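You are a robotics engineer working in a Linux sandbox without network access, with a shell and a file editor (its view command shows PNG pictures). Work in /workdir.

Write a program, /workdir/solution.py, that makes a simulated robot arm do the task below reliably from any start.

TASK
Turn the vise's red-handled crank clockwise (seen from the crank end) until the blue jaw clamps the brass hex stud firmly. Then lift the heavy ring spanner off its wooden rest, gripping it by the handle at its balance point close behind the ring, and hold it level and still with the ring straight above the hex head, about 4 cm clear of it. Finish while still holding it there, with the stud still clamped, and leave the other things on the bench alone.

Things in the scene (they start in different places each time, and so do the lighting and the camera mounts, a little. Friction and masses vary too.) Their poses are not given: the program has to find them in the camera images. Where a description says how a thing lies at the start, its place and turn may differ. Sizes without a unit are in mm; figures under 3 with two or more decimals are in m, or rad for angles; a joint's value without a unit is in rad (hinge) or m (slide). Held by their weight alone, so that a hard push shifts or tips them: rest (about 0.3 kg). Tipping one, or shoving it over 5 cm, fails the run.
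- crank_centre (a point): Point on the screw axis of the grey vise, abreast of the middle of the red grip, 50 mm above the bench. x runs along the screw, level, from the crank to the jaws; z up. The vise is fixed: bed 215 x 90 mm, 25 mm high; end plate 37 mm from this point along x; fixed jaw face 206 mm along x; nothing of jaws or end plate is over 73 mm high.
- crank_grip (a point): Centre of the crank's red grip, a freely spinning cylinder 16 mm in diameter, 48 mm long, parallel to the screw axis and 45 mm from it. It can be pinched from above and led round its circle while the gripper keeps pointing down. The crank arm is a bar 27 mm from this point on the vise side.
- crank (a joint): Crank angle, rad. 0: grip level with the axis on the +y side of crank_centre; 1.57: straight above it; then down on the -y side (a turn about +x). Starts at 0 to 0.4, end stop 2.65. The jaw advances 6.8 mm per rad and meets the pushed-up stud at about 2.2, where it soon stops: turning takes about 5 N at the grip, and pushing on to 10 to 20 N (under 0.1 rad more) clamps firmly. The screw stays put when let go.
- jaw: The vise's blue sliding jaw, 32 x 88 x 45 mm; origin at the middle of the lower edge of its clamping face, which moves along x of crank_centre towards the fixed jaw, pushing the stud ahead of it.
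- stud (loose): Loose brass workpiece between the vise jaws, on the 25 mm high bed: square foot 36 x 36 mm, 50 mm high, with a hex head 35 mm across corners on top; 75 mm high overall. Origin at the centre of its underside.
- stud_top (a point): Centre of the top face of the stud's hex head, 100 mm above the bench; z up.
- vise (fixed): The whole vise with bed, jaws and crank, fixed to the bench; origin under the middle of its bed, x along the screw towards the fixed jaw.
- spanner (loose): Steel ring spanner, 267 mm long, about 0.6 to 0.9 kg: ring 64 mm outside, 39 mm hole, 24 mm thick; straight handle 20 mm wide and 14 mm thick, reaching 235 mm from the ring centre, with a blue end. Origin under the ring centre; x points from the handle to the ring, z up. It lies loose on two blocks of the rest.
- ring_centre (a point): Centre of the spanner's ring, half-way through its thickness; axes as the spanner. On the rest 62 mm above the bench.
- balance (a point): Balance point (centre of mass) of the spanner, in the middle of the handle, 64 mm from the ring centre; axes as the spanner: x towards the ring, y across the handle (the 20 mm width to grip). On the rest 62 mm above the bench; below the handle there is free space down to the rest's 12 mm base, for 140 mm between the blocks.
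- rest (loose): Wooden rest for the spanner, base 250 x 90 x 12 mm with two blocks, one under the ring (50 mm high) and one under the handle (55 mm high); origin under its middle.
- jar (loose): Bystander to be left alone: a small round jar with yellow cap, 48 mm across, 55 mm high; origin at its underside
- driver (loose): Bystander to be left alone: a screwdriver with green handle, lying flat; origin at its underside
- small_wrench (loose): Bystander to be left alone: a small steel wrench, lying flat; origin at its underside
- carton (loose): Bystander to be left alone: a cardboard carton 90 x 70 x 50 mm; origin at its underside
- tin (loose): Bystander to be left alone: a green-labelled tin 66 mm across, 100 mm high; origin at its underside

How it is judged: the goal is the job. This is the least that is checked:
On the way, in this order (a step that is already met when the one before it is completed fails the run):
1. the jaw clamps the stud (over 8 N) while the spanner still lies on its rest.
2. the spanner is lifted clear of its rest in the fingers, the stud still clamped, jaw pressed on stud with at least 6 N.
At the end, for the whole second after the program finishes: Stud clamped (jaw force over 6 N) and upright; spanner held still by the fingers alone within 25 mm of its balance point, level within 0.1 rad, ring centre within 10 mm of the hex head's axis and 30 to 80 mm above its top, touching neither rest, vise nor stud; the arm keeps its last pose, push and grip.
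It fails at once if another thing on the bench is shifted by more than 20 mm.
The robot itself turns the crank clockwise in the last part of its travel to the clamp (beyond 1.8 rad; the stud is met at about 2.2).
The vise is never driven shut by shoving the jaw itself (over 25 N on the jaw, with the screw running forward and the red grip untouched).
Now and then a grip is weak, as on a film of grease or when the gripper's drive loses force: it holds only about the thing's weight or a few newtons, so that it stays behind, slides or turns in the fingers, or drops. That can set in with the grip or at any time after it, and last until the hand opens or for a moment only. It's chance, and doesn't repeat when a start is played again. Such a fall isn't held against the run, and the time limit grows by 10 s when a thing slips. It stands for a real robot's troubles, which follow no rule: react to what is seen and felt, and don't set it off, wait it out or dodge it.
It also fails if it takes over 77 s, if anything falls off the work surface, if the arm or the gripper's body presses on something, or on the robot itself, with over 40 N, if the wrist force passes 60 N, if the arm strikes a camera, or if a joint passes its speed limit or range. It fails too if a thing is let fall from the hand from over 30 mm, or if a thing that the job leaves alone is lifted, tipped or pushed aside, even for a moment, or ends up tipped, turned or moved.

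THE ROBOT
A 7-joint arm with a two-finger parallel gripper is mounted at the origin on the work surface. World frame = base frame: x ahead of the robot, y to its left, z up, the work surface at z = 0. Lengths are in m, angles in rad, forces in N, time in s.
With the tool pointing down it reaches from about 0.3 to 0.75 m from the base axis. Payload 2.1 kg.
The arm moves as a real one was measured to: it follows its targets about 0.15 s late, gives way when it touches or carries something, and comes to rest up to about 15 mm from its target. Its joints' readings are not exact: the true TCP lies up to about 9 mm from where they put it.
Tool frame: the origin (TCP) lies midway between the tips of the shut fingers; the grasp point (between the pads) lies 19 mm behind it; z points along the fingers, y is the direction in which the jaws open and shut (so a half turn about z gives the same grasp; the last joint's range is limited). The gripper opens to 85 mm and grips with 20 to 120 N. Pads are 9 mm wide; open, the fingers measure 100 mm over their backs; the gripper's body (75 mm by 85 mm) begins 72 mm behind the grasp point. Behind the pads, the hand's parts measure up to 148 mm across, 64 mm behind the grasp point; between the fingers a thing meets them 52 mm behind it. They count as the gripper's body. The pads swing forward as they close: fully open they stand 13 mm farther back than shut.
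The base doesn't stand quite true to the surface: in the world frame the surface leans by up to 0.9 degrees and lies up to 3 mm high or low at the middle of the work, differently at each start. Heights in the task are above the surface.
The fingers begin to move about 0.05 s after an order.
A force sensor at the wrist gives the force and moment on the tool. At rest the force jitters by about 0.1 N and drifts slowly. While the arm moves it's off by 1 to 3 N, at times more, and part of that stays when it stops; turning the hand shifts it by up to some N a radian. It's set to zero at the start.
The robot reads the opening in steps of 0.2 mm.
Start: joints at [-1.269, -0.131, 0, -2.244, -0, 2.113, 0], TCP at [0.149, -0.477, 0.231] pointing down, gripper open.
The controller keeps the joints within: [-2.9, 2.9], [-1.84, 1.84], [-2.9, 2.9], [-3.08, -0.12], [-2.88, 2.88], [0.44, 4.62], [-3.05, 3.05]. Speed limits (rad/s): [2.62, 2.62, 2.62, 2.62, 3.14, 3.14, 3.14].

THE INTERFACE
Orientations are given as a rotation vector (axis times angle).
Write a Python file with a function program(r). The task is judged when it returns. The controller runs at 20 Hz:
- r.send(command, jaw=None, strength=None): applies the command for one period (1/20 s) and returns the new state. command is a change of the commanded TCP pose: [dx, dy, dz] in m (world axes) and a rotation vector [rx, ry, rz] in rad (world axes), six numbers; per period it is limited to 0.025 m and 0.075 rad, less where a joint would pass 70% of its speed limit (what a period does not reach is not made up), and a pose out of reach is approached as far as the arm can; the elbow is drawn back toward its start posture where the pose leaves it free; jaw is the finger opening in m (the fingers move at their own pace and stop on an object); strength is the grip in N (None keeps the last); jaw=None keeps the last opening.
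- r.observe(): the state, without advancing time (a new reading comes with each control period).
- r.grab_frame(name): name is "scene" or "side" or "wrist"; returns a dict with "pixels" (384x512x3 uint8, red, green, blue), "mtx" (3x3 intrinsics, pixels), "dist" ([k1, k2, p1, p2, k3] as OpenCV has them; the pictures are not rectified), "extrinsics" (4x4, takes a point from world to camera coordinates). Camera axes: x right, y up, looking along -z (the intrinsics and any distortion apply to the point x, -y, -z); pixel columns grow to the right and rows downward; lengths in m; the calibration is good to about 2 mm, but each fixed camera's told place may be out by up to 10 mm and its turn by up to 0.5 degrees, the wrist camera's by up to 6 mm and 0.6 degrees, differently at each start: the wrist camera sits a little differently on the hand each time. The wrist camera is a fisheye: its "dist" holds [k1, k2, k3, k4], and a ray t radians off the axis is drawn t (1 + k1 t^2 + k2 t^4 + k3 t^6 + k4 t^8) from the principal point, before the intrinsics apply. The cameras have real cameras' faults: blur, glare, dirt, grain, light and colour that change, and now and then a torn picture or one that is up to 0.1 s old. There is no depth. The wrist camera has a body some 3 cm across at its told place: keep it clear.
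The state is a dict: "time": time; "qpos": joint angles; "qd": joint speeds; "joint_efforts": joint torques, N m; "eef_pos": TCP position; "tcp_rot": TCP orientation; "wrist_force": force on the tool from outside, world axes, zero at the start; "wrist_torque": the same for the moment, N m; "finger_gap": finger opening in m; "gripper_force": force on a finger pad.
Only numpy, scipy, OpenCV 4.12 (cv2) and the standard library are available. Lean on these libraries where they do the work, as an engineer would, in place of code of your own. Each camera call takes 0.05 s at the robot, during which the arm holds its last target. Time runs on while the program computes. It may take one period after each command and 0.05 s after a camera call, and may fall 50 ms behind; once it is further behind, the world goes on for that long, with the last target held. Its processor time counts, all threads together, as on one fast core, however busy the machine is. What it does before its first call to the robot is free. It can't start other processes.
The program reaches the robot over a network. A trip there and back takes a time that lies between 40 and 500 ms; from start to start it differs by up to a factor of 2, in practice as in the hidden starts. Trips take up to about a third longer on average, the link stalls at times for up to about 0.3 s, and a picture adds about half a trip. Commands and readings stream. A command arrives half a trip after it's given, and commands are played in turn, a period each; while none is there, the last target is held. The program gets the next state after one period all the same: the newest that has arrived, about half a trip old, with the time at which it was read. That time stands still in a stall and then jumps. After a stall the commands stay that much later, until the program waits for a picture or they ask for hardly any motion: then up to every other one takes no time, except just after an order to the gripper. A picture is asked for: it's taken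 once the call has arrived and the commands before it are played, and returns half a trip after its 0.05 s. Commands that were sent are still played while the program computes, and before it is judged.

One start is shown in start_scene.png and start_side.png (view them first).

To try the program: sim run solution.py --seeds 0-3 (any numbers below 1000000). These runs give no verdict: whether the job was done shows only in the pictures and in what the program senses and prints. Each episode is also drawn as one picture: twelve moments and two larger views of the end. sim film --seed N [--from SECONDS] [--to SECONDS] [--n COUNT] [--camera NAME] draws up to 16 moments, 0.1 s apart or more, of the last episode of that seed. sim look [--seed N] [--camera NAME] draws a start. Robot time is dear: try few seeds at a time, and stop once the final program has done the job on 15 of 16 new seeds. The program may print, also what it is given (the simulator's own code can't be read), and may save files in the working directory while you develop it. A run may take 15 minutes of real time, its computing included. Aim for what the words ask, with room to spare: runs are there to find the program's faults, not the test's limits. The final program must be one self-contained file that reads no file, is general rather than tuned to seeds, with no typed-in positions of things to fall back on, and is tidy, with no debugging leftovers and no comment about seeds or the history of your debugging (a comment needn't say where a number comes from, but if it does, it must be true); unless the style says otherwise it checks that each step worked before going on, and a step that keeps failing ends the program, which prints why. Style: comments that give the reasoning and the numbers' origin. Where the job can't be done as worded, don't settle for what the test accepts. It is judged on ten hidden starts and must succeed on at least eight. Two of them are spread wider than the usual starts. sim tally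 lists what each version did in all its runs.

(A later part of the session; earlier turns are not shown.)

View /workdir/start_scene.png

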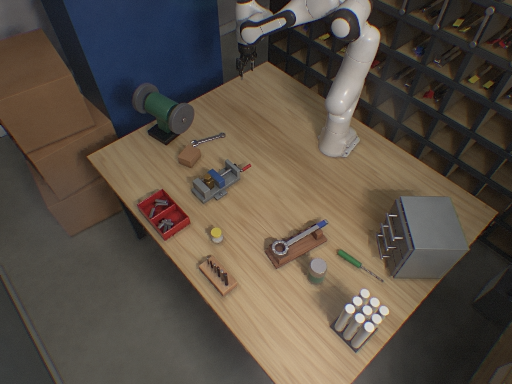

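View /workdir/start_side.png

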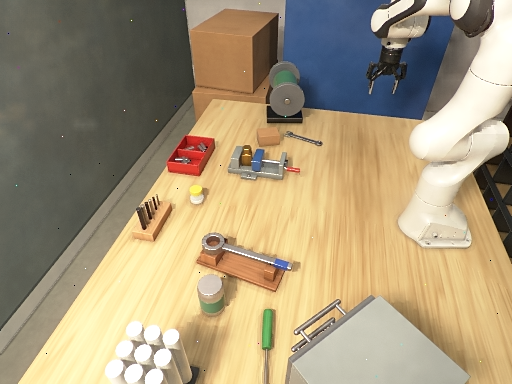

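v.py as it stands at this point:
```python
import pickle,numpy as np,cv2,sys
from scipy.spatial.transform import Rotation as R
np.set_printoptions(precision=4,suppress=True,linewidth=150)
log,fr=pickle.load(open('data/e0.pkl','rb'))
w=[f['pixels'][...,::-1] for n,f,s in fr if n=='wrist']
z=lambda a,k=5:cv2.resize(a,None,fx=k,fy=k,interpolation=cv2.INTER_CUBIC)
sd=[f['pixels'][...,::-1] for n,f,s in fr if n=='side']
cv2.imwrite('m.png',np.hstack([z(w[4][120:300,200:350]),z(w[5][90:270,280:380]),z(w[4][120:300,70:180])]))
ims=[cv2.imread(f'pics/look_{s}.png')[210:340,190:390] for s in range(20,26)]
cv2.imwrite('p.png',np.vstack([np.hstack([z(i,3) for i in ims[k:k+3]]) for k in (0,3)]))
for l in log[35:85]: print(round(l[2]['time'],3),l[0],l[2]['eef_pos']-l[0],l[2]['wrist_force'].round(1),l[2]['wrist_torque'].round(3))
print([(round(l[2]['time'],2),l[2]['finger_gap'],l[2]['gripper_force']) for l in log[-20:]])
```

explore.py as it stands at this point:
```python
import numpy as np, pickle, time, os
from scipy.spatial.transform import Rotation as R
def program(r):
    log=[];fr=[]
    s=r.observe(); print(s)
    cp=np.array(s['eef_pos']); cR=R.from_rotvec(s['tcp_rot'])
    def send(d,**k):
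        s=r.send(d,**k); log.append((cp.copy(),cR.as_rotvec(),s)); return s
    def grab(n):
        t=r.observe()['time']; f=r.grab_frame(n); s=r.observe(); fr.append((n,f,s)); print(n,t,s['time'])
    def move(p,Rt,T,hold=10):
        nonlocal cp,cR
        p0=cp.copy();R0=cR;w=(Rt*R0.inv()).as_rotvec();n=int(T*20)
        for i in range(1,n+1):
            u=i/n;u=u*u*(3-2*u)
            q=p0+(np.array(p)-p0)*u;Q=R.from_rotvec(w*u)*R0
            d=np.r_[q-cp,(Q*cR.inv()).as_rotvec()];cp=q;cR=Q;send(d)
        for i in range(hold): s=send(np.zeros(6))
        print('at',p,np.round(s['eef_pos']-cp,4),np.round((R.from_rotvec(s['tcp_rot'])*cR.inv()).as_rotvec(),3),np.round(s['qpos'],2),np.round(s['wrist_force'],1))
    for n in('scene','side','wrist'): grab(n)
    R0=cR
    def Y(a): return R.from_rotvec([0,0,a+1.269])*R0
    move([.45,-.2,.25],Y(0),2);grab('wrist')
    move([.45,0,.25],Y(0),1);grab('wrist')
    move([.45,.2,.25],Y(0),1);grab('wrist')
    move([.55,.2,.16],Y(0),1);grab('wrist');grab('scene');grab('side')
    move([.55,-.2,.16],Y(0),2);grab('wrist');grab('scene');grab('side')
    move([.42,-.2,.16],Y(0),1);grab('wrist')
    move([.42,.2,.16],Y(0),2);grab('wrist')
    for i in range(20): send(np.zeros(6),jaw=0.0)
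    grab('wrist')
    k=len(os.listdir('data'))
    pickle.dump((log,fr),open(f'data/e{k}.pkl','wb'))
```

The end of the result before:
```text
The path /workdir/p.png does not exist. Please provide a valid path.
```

```bash
cd /workdir; ls -t pics | head -8; sed -i 's/range(20,26)/range(15,21)/' v.py; python3 v.py
```

View /workdir/p.png

```text
look_20.png
look_19.png
look_18.png
look_17.png
look_16.png
look_15.png
film_1_0.png
look_14.png
2.192 [ 0.4416 -0.2078  0.2494] [-0.0257 -0.0229 -0.0012] [-1.5  0.3 -0.1] [0.072 0.079 0.012]
2.25 [ 0.4452 -0.2044  0.2497] [-0.021  -0.0187 -0.001 ] [-0.4  0.1  0.9] [ 0.089  0.082 -0.004]
2.292 [ 0.4478 -0.202   0.2499] [-0.0182 -0.0164 -0.0012] [-0.2  0.7  0.3] [0.079 0.079 0.003]
2.35 [ 0.4494 -0.2005  0.25  ] [-0.013  -0.0121 -0.0014] [-0.6  0.1 -0.7] [0.08  0.078 0.013]
2.4 [ 0.45 -0.2   0.25] [-0.0085 -0.0085 -0.0016] [-0.7  0.1 -0.8] [0.086 0.078 0.021]
2.45 [ 0.45 -0.2   0.25] [-0.0043 -0.0052 -0.0019] [-0.8  0.7 -0.4] [0.085 0.076 0.025]
2.5 [ 0.45 -0.2   0.25] [-0.0011 -0.0027 -0.0021] [-0.9 -0.1 -0.7] [0.045 0.064 0.003]
2.542 [ 0.45 -0.2   0.25] [ 0.0008 -0.0012 -0.0022] [-1.5 -0.  -0. ] [0.082 0.062 0.027]
2.6 [ 0.45 -0.2   0.25] [ 0.0023 -0.0001 -0.0024] [-0.7 -0.2 -0.3] [0.067 0.076 0.011]
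2.642 [ 0.45 -0.2   0.25] [ 0.0027  0.0001 -0.0025] [-0.6 -0.1 -0.4] [ 0.045  0.097 -0.015]
2.692 [ 0.45 -0.2   0.25] [ 0.0027 -0.0001 -0.0026] [-1.  -0.3 -0.4] [0.025 0.112 0.009]
2.75 [ 0.45 -0.2   0.25] [ 0.0023 -0.0006 -0.0025] [-1.2 -0.3 -0.5] [0.012 0.113 0.006]
2.792 [ 0.45 -0.2   0.25] [ 0.0021 -0.0009 -0.0024] [-1.2 -0.4 -0.4] [0.02  0.128 0.009]
2.85 [ 0.45 -0.2   0.25] [ 0.002  -0.0011 -0.0023] [-1.3 -0.8 -0.2] [-0.013  0.123  0.015]
2.892 [ 0.45 -0.2   0.25] [ 0.002  -0.001  -0.0022] [-1.2 -0.8 -0.1] [0.006 0.129 0.009]
3.083 [ 0.45   -0.1986  0.25  ] [ 0.0024 -0.0013 -0.0019] [-0.7 -0.1 -0.3] [0.026 0.119 0.008]
3.142 [ 0.45   -0.1944  0.25  ] [ 0.0024 -0.0053 -0.0019] [-0.8 -0.4 -0.3] [-0.005  0.11   0.019]
3.192 [ 0.45   -0.1879  0.25  ] [ 0.0024 -0.0118 -0.0018] [-0.8 -0.6 -0.4] [-0.003  0.119 -0.002]
3.233 [ 0.45   -0.1792  0.25  ] [ 0.0024 -0.0203 -0.0019] [-0.9 -1.  -0.5] [-0.032  0.14  -0.001]
3.283 [ 0.45   -0.1688  0.25  ] [ 0.0025 -0.0299 -0.0019] [-1.2 -1.4 -0.1] [-0.066  0.146  0.005]
3.342 [ 0.45   -0.1568  0.25  ] [ 0.003  -0.0389 -0.0021] [-1.6 -2.3 -0.4] [-0.105  0.158 -0.02 ]
3.392 [ 0.45   -0.1437  0.25  ] [ 0.004  -0.0473 -0.0024] [-2.3 -2.1  0.2] [-0.12   0.168  0.012]
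3.433 [ 0.45   -0.1296  0.25  ] [ 0.0051 -0.0557 -0.0027] [-1.7 -1.8  0.7] [-0.138  0.142  0.007]
3.492 [ 0.45   -0.1149  0.25  ] [ 0.0071 -0.0599 -0.0032] [-1.1 -1.3 -0.7] [-0.138  0.116  0.028]
3.542 [ 0.45 -0.1   0.25] [ 0.0087 -0.0633 -0.0037] [-0.4 -2.3 -1.8] [-0.137  0.089  0.011]
3.583 [ 0.45  -0.085  0.25 ] [ 0.0099 -0.0669 -0.0041] [-0.9 -1.8 -0.3] [-0.111  0.059  0.009]
3.642 [ 0.45   -0.0704  0.25  ] [ 0.011  -0.0637 -0.0044] [-1.9 -1.3 -2. ] [-0.057  0.078  0.015]
3.692 [ 0.45   -0.0563  0.25  ] [ 0.0114 -0.0616 -0.0043] [-1.  -1.6  0. ] [-0.034  0.048  0.01 ]
3.733 [ 0.45   -0.0432  0.25  ] [ 0.0114 -0.0611 -0.004 ] [-0.9 -0.5 -0. ] [-0.002  0.059  0.009]
3.783 [ 0.45   -0.0312  0.25  ] [ 0.0109 -0.0569 -0.0035] [-0.8 -0.6  0.9] [0.029 0.053 0.014]
3.842 [ 0.45   -0.0208  0.25  ] [ 0.0101 -0.0494 -0.0027] [-0.3  0.4  0.3] [0.061 0.094 0.005]
3.892 [ 0.45   -0.0122  0.25  ] [ 0.0092 -0.0437 -0.0021] [-0.7  0.2 -0.9] [0.066 0.078 0.019]
3.933 [ 0.45   -0.0056  0.25  ] [ 0.0084 -0.0392 -0.0017] [-2.   0.9 -0.9] [0.091 0.097 0.015]
3.992 [ 0.45   -0.0015  0.25  ] [ 0.0073 -0.0294 -0.0013] [-1.6  1.4  0.7] [0.108 0.139 0.001]
4.042 [0.45 0.   0.25] [ 0.0065 -0.0206 -0.001 ] [-1.4  0.5  0.6] [0.117 0.092 0.004]
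4.083 [0.45 0.   0.25] [ 0.0059 -0.0135 -0.0009] [-0.9 -0.1  0.1] [0.145 0.102 0.008]
4.142 [0.45 0.   0.25] [ 0.0052 -0.006  -0.0008] [-1.3  0.1 -0.4] [ 0.155  0.113 -0.002]
4.192 [0.45 0.   0.25] [ 0.0049 -0.0021 -0.0008] [-1.   0.4 -0.1] [0.151 0.126 0.024]
4.233 [0.45 0.   0.25] [ 0.0047 -0.0004 -0.0009] [-1.   0.3  0.1] [0.119 0.1   0.01 ]
4.283 [0.45 0.   0.25] [ 0.0046 -0.0001 -0.001 ] [-0.9  0.2 -0.3] [0.088 0.102 0.021]
4.342 [0.45 0.   0.25] [ 0.0044 -0.0009 -0.001 ] [-1.4 -0.4 -0.7] [0.052 0.103 0.012]
4.383 [0.45 0.   0.25] [ 0.0043 -0.0018 -0.0009] [-1.8 -0.4 -0.5] [-0.004  0.111  0.001]
4.442 [0.45 0.   0.25] [ 0.0042 -0.0028 -0.0008] [-1.1 -0.8 -0.4] [-0.042  0.083  0.014]
4.483 [0.45 0.   0.25] [ 0.0042 -0.003  -0.0006] [-1.2 -0.6 -0.2] [-0.012  0.091 -0.001]
4.533 [0.45 0.   0.25] [ 0.0041 -0.0029 -0.0005] [-1.  -0.5 -0.2] [-0.005  0.084  0.008]
4.725 [0.45   0.0015 0.25  ] [ 0.0037 -0.002  -0.0002] [-1.2 -0.2 -0.1] [0.027 0.093 0.005]
4.783 [0.45   0.0056 0.25  ] [ 0.0036 -0.0058 -0.0002] [-1.3 -0.5 -0.3] [0.015 0.126 0.014]
4.833 [0.45   0.0122 0.25  ] [ 0.0036 -0.0122 -0.0002] [-1.3 -0.6 -0.2] [0.015 0.102 0.02 ]
4.883 [0.45   0.0208 0.25  ] [ 0.0035 -0.0206 -0.0002] [-1.2 -1.1 -0. ] [-0.058  0.108  0.003]
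4.933 [0.45   0.0312 0.25  ] [ 0.0035 -0.0299 -0.0001] [-0.9 -1.1 -0.1] [-0.119  0.084  0.005]
[(15.56, 0.08541, 0.0), (15.61, 0.08541, 0.0), (15.66, 0.08073, 0.0), (15.7, 0.07441199999999999, 0.0), (15.76, 0.06575399999999999, 0.0), (15.81, 0.058266, 0.0), (15.86, 0.050778, 0.0), (15.9, 0.04446, 0.0), (15.96, 0.035802, 0.0), (16.0, 0.029484, 0.0), (16.05, 0.021995999999999998, 0.0), (16.1, 0.014508, 0.0), (16.16, 0.00585, 0.0), (16.2, 0.0007019999999999999, 0.0), (16.25, 0.0, 0.0), (16.31, 0.0, 0.0), (16.36, 0.0, 0.0), (16.4, 0.0, 0.0), (16.4, 0.0, 0.0), (16.5, 0.0, 0.0)]
```

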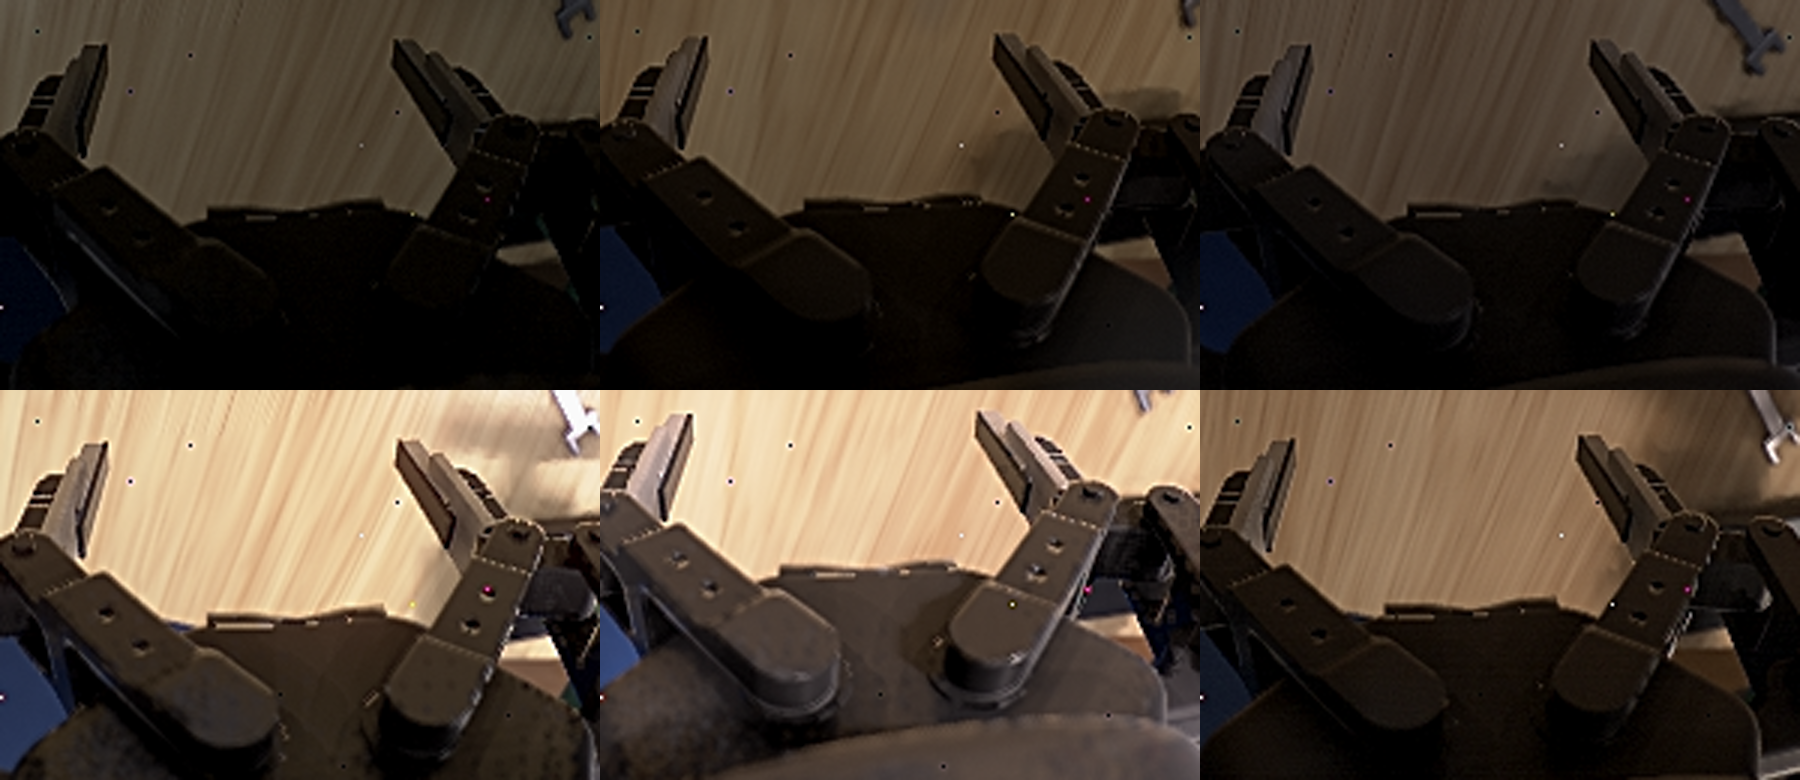

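```bash
cd /workdir; python3 - <<'E'
s=open('explore.py').read()
a=s.index("    move([.45,-.2");b=s.index("    k=len")
s=s[:a]+"""    move([.6,0,.3],Y(0),2.2);grab('wrist')
    move([.62,.2,.19],Y(0),1.2);grab('wrist')
    move([.62,-.2,.19],Y(0),1.6);grab('wrist')
"""+s[b:]
s=s.replace("; print(s)","").replace("; print(n,t,s['time'])","; print(n,round(s['time']-t,2),end=' ')").replace("k=len(os.listdir('data'))","k=int(time.time()*1000)%10**8 if 0 else abs(hash(fr[0][1]['extrinsics'].tobytes()))%10**6")
open('explore.py','w').write(s)
E
sim run explore.py --seeds 20-24;sim run explore.py --seeds 6-7; ls data
```

```text
seed 20: ran (8.88 s)
  peaks (forces smoothed over 0.04 s; joint_speed as a share of its limit): {'wrist_N': 3.49, 'joint_speed': 0.28}
  printed:
    scene 0.12 side 0.15 wrist 0.15 at [0.6, 0, 0.3] [ 0.0028  0.0015 -0.0036] [ 0.013 -0.026 -0.002] [-0.43  0.12  0.45 -1.78 -0.04  1.92  0.03] [-0.3 -0.9  0.5]
    wrist 0.32 at [0.62, 0.2, 0.19] [-0.0045 -0.002  -0.0013] [0.003 0.008 0.014] [ 0.05  0.36  0.3  -1.73 -0.11  2.06  0.37] [-0.5 -0.6  0.3]
    wrist 0.16 at [0.62, -0.2, 0.19] [-0.0029 -0.0029 -0.0013] [-0.016 -0.005 -0.013] [-0.29  0.34 -0.02 -1.74 -0.01  2.09 -0.3 ] [-0.7 -0.7 -0. ]
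    wrist 0.16 
seed 21: ran (8.74 s)
  peaks (forces smoothed over 0.04 s; joint_speed as a share of its limit): {'wrist_N': 1.57, 'joint_speed': 0.28}
  printed:
    scene 0.12 side 0.16 wrist 0.15 at [0.6, 0, 0.3] [ 0.0027  0.0011 -0.0026] [ 0.011 -0.024  0.   ] [-0.4   0.12  0.42 -1.78 -0.04  1.91  0.03] [-0.2  0.1  0.1]
    wrist 0.16 at [0.62, 0.2, 0.19] [-0.0045 -0.002  -0.0014] [0.003 0.008 0.014] [ 0.05  0.36  0.3  -1.73 -0.11  2.06  0.37] [0.1 0.4 0.3]
    wrist 0.17 at [0.62, -0.2, 0.19] [-0.0029 -0.003  -0.0014] [-0.016 -0.005 -0.014] [-0.29  0.34 -0.02 -1.74 -0.01  2.09 -0.3 ] [0.3 0.2 0.1]
    wrist 0.16 
seed 22: ran (9.35 s)
  peaks (forces smoothed over 0.04 s; joint_speed as a share of its limit): {'wrist_N': 1.57, 'joint_speed': 0.27}
  printed:
    scene 0.15 side 0.23 wrist 0.22 at [0.6, 0, 0.3] [ 0.0026  0.0011 -0.0027] [ 0.011 -0.024  0.   ] [-0.41  0.12  0.43 -1.78 -0.04  1.92  0.03] [ 0.1 -0.   0.2]
    wrist 0.23 at [0.62, 0.2, 0.19] [-0.0055 -0.0011 -0.0005] [0.011 0.01  0.015] [ 0.02  0.36  0.32 -1.73 -0.11  2.06  0.37] [ 0.3 -0.   0. ]
    wrist 0.44 at [0.62, -0.2, 0.19] [-0.003  -0.0029 -0.0014] [-0.016 -0.005 -0.013] [-0.29  0.34 -0.02 -1.74 -0.01  2.09 -0.3 ] [0.  0.3 0. ]
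    wrist 0.22 
seed 23: ran (9.06 s)
  peaks (forces smoothed over 0.04 s; joint_speed as a share of its limit): {'wrist_N': 1.51, 'joint_speed': 0.28}
  printed:
    scene 0.13 side 0.18 wrist 0.17 at [0.6, 0, 0.3] [ 0.0026  0.0011 -0.0026] [ 0.011 -0.024 -0.   ] [-0.4   0.12  0.42 -1.78 -0.04  1.92  0.03] [-0.8  0.8  0.1]
    wrist 0.18 at [0.62, 0.2, 0.19] [-0.0045 -0.002  -0.0013] [0.003 0.008 0.014] [ 0.05  0.36  0.3  -1.73 -0.11  2.06  0.37] [-0.8  1.   0.4]
    wrist 0.18 at [0.62, -0.2, 0.19] [-0.003  -0.003  -0.0014] [-0.016 -0.005 -0.014] [-0.29  0.34 -0.02 -1.74 -0.01  2.09 -0.3 ] [-0.6  0.4  0.1]
    wrist 0.38 
seed 24: ran (8.92 s)
  peaks (forces smoothed over 0.04 s; joint_speed as a share of its limit): {'wrist_N': 1.53, 'joint_speed': 0.28}
  printed:
    scene 0.15 side 0.18 wrist 0.18 at [0.6, 0, 0.3] [ 0.0027  0.0011 -0.0026] [ 0.011 -0.024  0.   ] [-0.4   0.12  0.42 -1.78 -0.04  1.92  0.03] [-0.4 -0.2 -0.2]
    wrist 0.18 at [0.62, 0.2, 0.19] [-0.0046 -0.0019 -0.0013] [0.004 0.008 0.014] [ 0.05  0.36  0.3  -1.73 -0.11  2.06  0.37] [-0.2 -0.1  0.2]
    wrist 0.19 at [0.62, -0.2, 0.19] [-0.003  -0.003  -0.0014] [-0.016 -0.005 -0.013] [-0.29  0.34 -0.02 -1.74 -0.01  2.09 -0.3 ] [-0.  -0.3  0.1]
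    wrist 0.19 
seed 20 drawn, picture: /workdir/pics/film_6_20.png
seed 21 drawn, picture: /workdir/pics/film_6_21.png
seed 22 drawn, picture: /workdir/pics/film_6_22.png
seed 23 drawn, picture: /workdir/pics/film_6_23.png
seed 24 drawn, picture: /workdir/pics/film_6_24.png
5 run
seed 6: ran (8.74 s)
  peaks (forces smoothed over 0.04 s; joint_speed as a share of its limit): {'wrist_N': 1.55, 'joint_speed': 0.27}
  printed:
    scene 0.11 side 0.15 wrist 0.15 at [0.6, 0, 0.3] [ 0.0027  0.0011 -0.0026] [ 0.011 -0.024  0.001] [-0.4   0.12  0.42 -1.78 -0.04  1.91  0.03] [-0.7 -0.2  0.1]
    wrist 0.16 at [0.62, 0.2, 0.19] [-0.0046 -0.0019 -0.0013] [0.004 0.008 0.014] [ 0.05  0.36  0.3  -1.73 -0.11  2.06  0.37] [-0.9 -0.4  0.2]
    wrist 0.18 at [0.62, -0.2, 0.19] [-0.0029 -0.0029 -0.0014] [-0.016 -0.005 -0.013] [-0.29  0.34 -0.02 -1.74 -0.01  2.09 -0.3 ] [-1.  -0.3  0.2]
    wrist 0.16 
seed 7: ran (8.63 s)
  peaks (forces smoothed over 0.04 s; joint_speed as a share of its limit): {'wrist_N': 1.53, 'joint_speed': 0.28}
  printed:
    scene 0.11 side 0.14 wrist 0.13 at [0.6, 0, 0.3] [ 0.0027  0.0011 -0.0026] [ 0.01  -0.024  0.   ] [-0.4   0.12  0.42 -1.78 -0.04  1.91  0.03] [-0.4  0.1 -0.3]
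    wrist 0.14 at [0.62, 0.2, 0.19] [-0.0044 -0.0021 -0.0014] [0.003 0.008 0.014] [ 0.05  0.36  0.29 -1.73 -0.11  2.06  0.37] [-0.4 -0.1  0.3]
    wrist 0.14 at [0.62, -0.2, 0.19] [-0.0029 -0.003  -0.0013] [-0.016 -0.005 -0.013] [-0.29  0.34 -0.02 -1.74 -0.01  2.09 -0.3 ] [-0.5  0.1  0.1]
    wrist 0.14 
seed 6 drawn, picture: /workdir/pics/film_8_6.png
seed 7 drawn, picture: /workdir/pics/film_8_7.png
2 run
e0.pkl
e157696.pkl
e33580.pkl
e414571.pkl
e494101.pkl
e664292.pkl
e769478.pkl
e960356.pkl
```

```bash
cd /workdir; cat > v.py <<'E'
import pickle,numpy as np,cv2,glob,os
fs=sorted(glob.glob('data/e*.pkl'),key=os.path.getmtime)[1:]
rows=[]
for f in fs:
    log,fr=pickle.load(open(f,'rb'))
    w=[f['pixels'][...,::-1] for n,f,s in fr if n=='wrist']
    rows.append(np.vstack([i[60:320] for i in w[1:]]))
cv2.imwrite('m.png',np.vstack([np.hstack(rows[:4]),np.hstack(rows[4:]+[rows[0]*0])]))
E
python3 v.py
```

View /workdir/m.png

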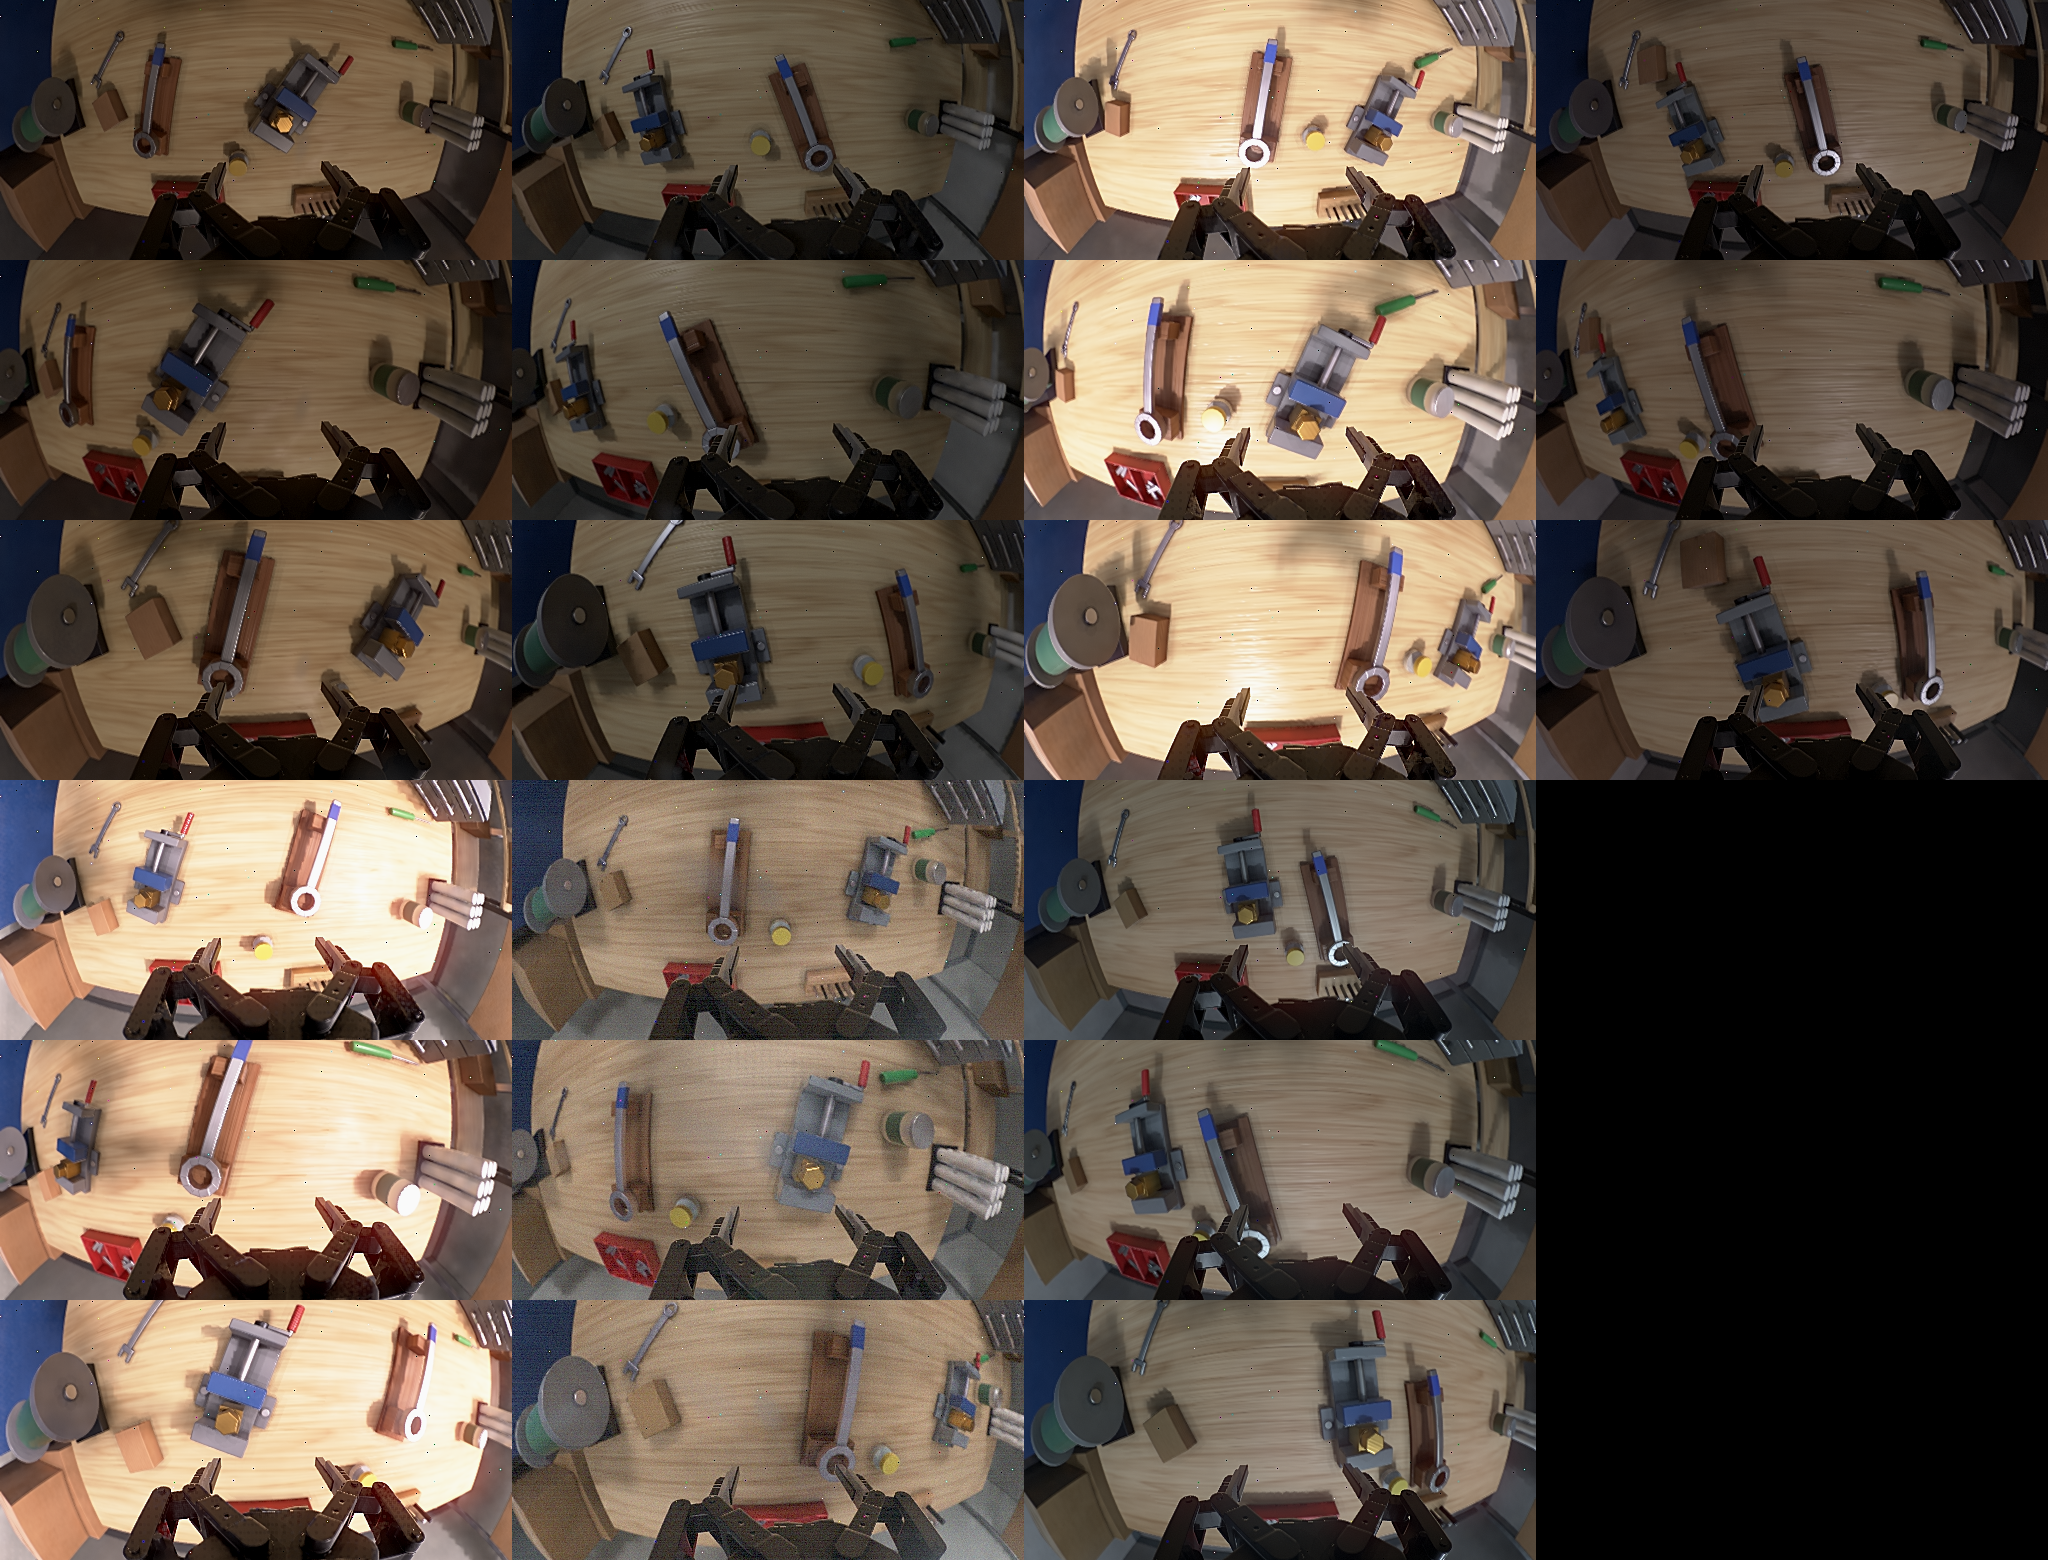

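```bash
cd /workdir; cat > v.py <<'E'
import pickle,numpy as np,cv2,glob,os
fs=sorted(glob.glob('data/e*.pkl'),key=os.path.getmtime)[1:]
rows=[]
for f in [fs[i] for i in (1,3,4,5)]:
    log,fr=pickle.load(open(f,'rb'))
    w=[f['pixels'] for n,f,s in fr if n=='wrist'][1]
    im=cv2.GaussianBlur(cv2.medianBlur(w,3).astype(np.float32),(0,0),.7)
    wood=np.median(im[40:200,130:390].reshape(-1,3),0);print(wood)
    L=np.log(im+.08*wood[1])
    b=L[...,2]-L[...,0];r=L[...,0]-L[...,1]
    c=lambda a:cv2.resize(a[70:260,100:420],None,fx=2,fy=2)
    cm=lambda a:cv2.applyColorMap(np.uint8(np.clip(a,0,1)*255),cv2.COLORMAP_TURBO)
    rows.append(np.hstack([c(np.uint8(np.clip(im*130/wood[1],0,255))[...,::-1]),c(cm((b+1)/2)),c(cm((r+.5)/2))]))
cv2.imwrite('m.png',np.vstack(rows))
E
python3 v.py
```

View /workdir/m.png

```text
[97.78203 85.10544 66.51509]
[93.22969  77.862144 63.13771 ]
[246.28706 219.67468 177.04144]
[145.72609  122.706055 100.87548 ]
```

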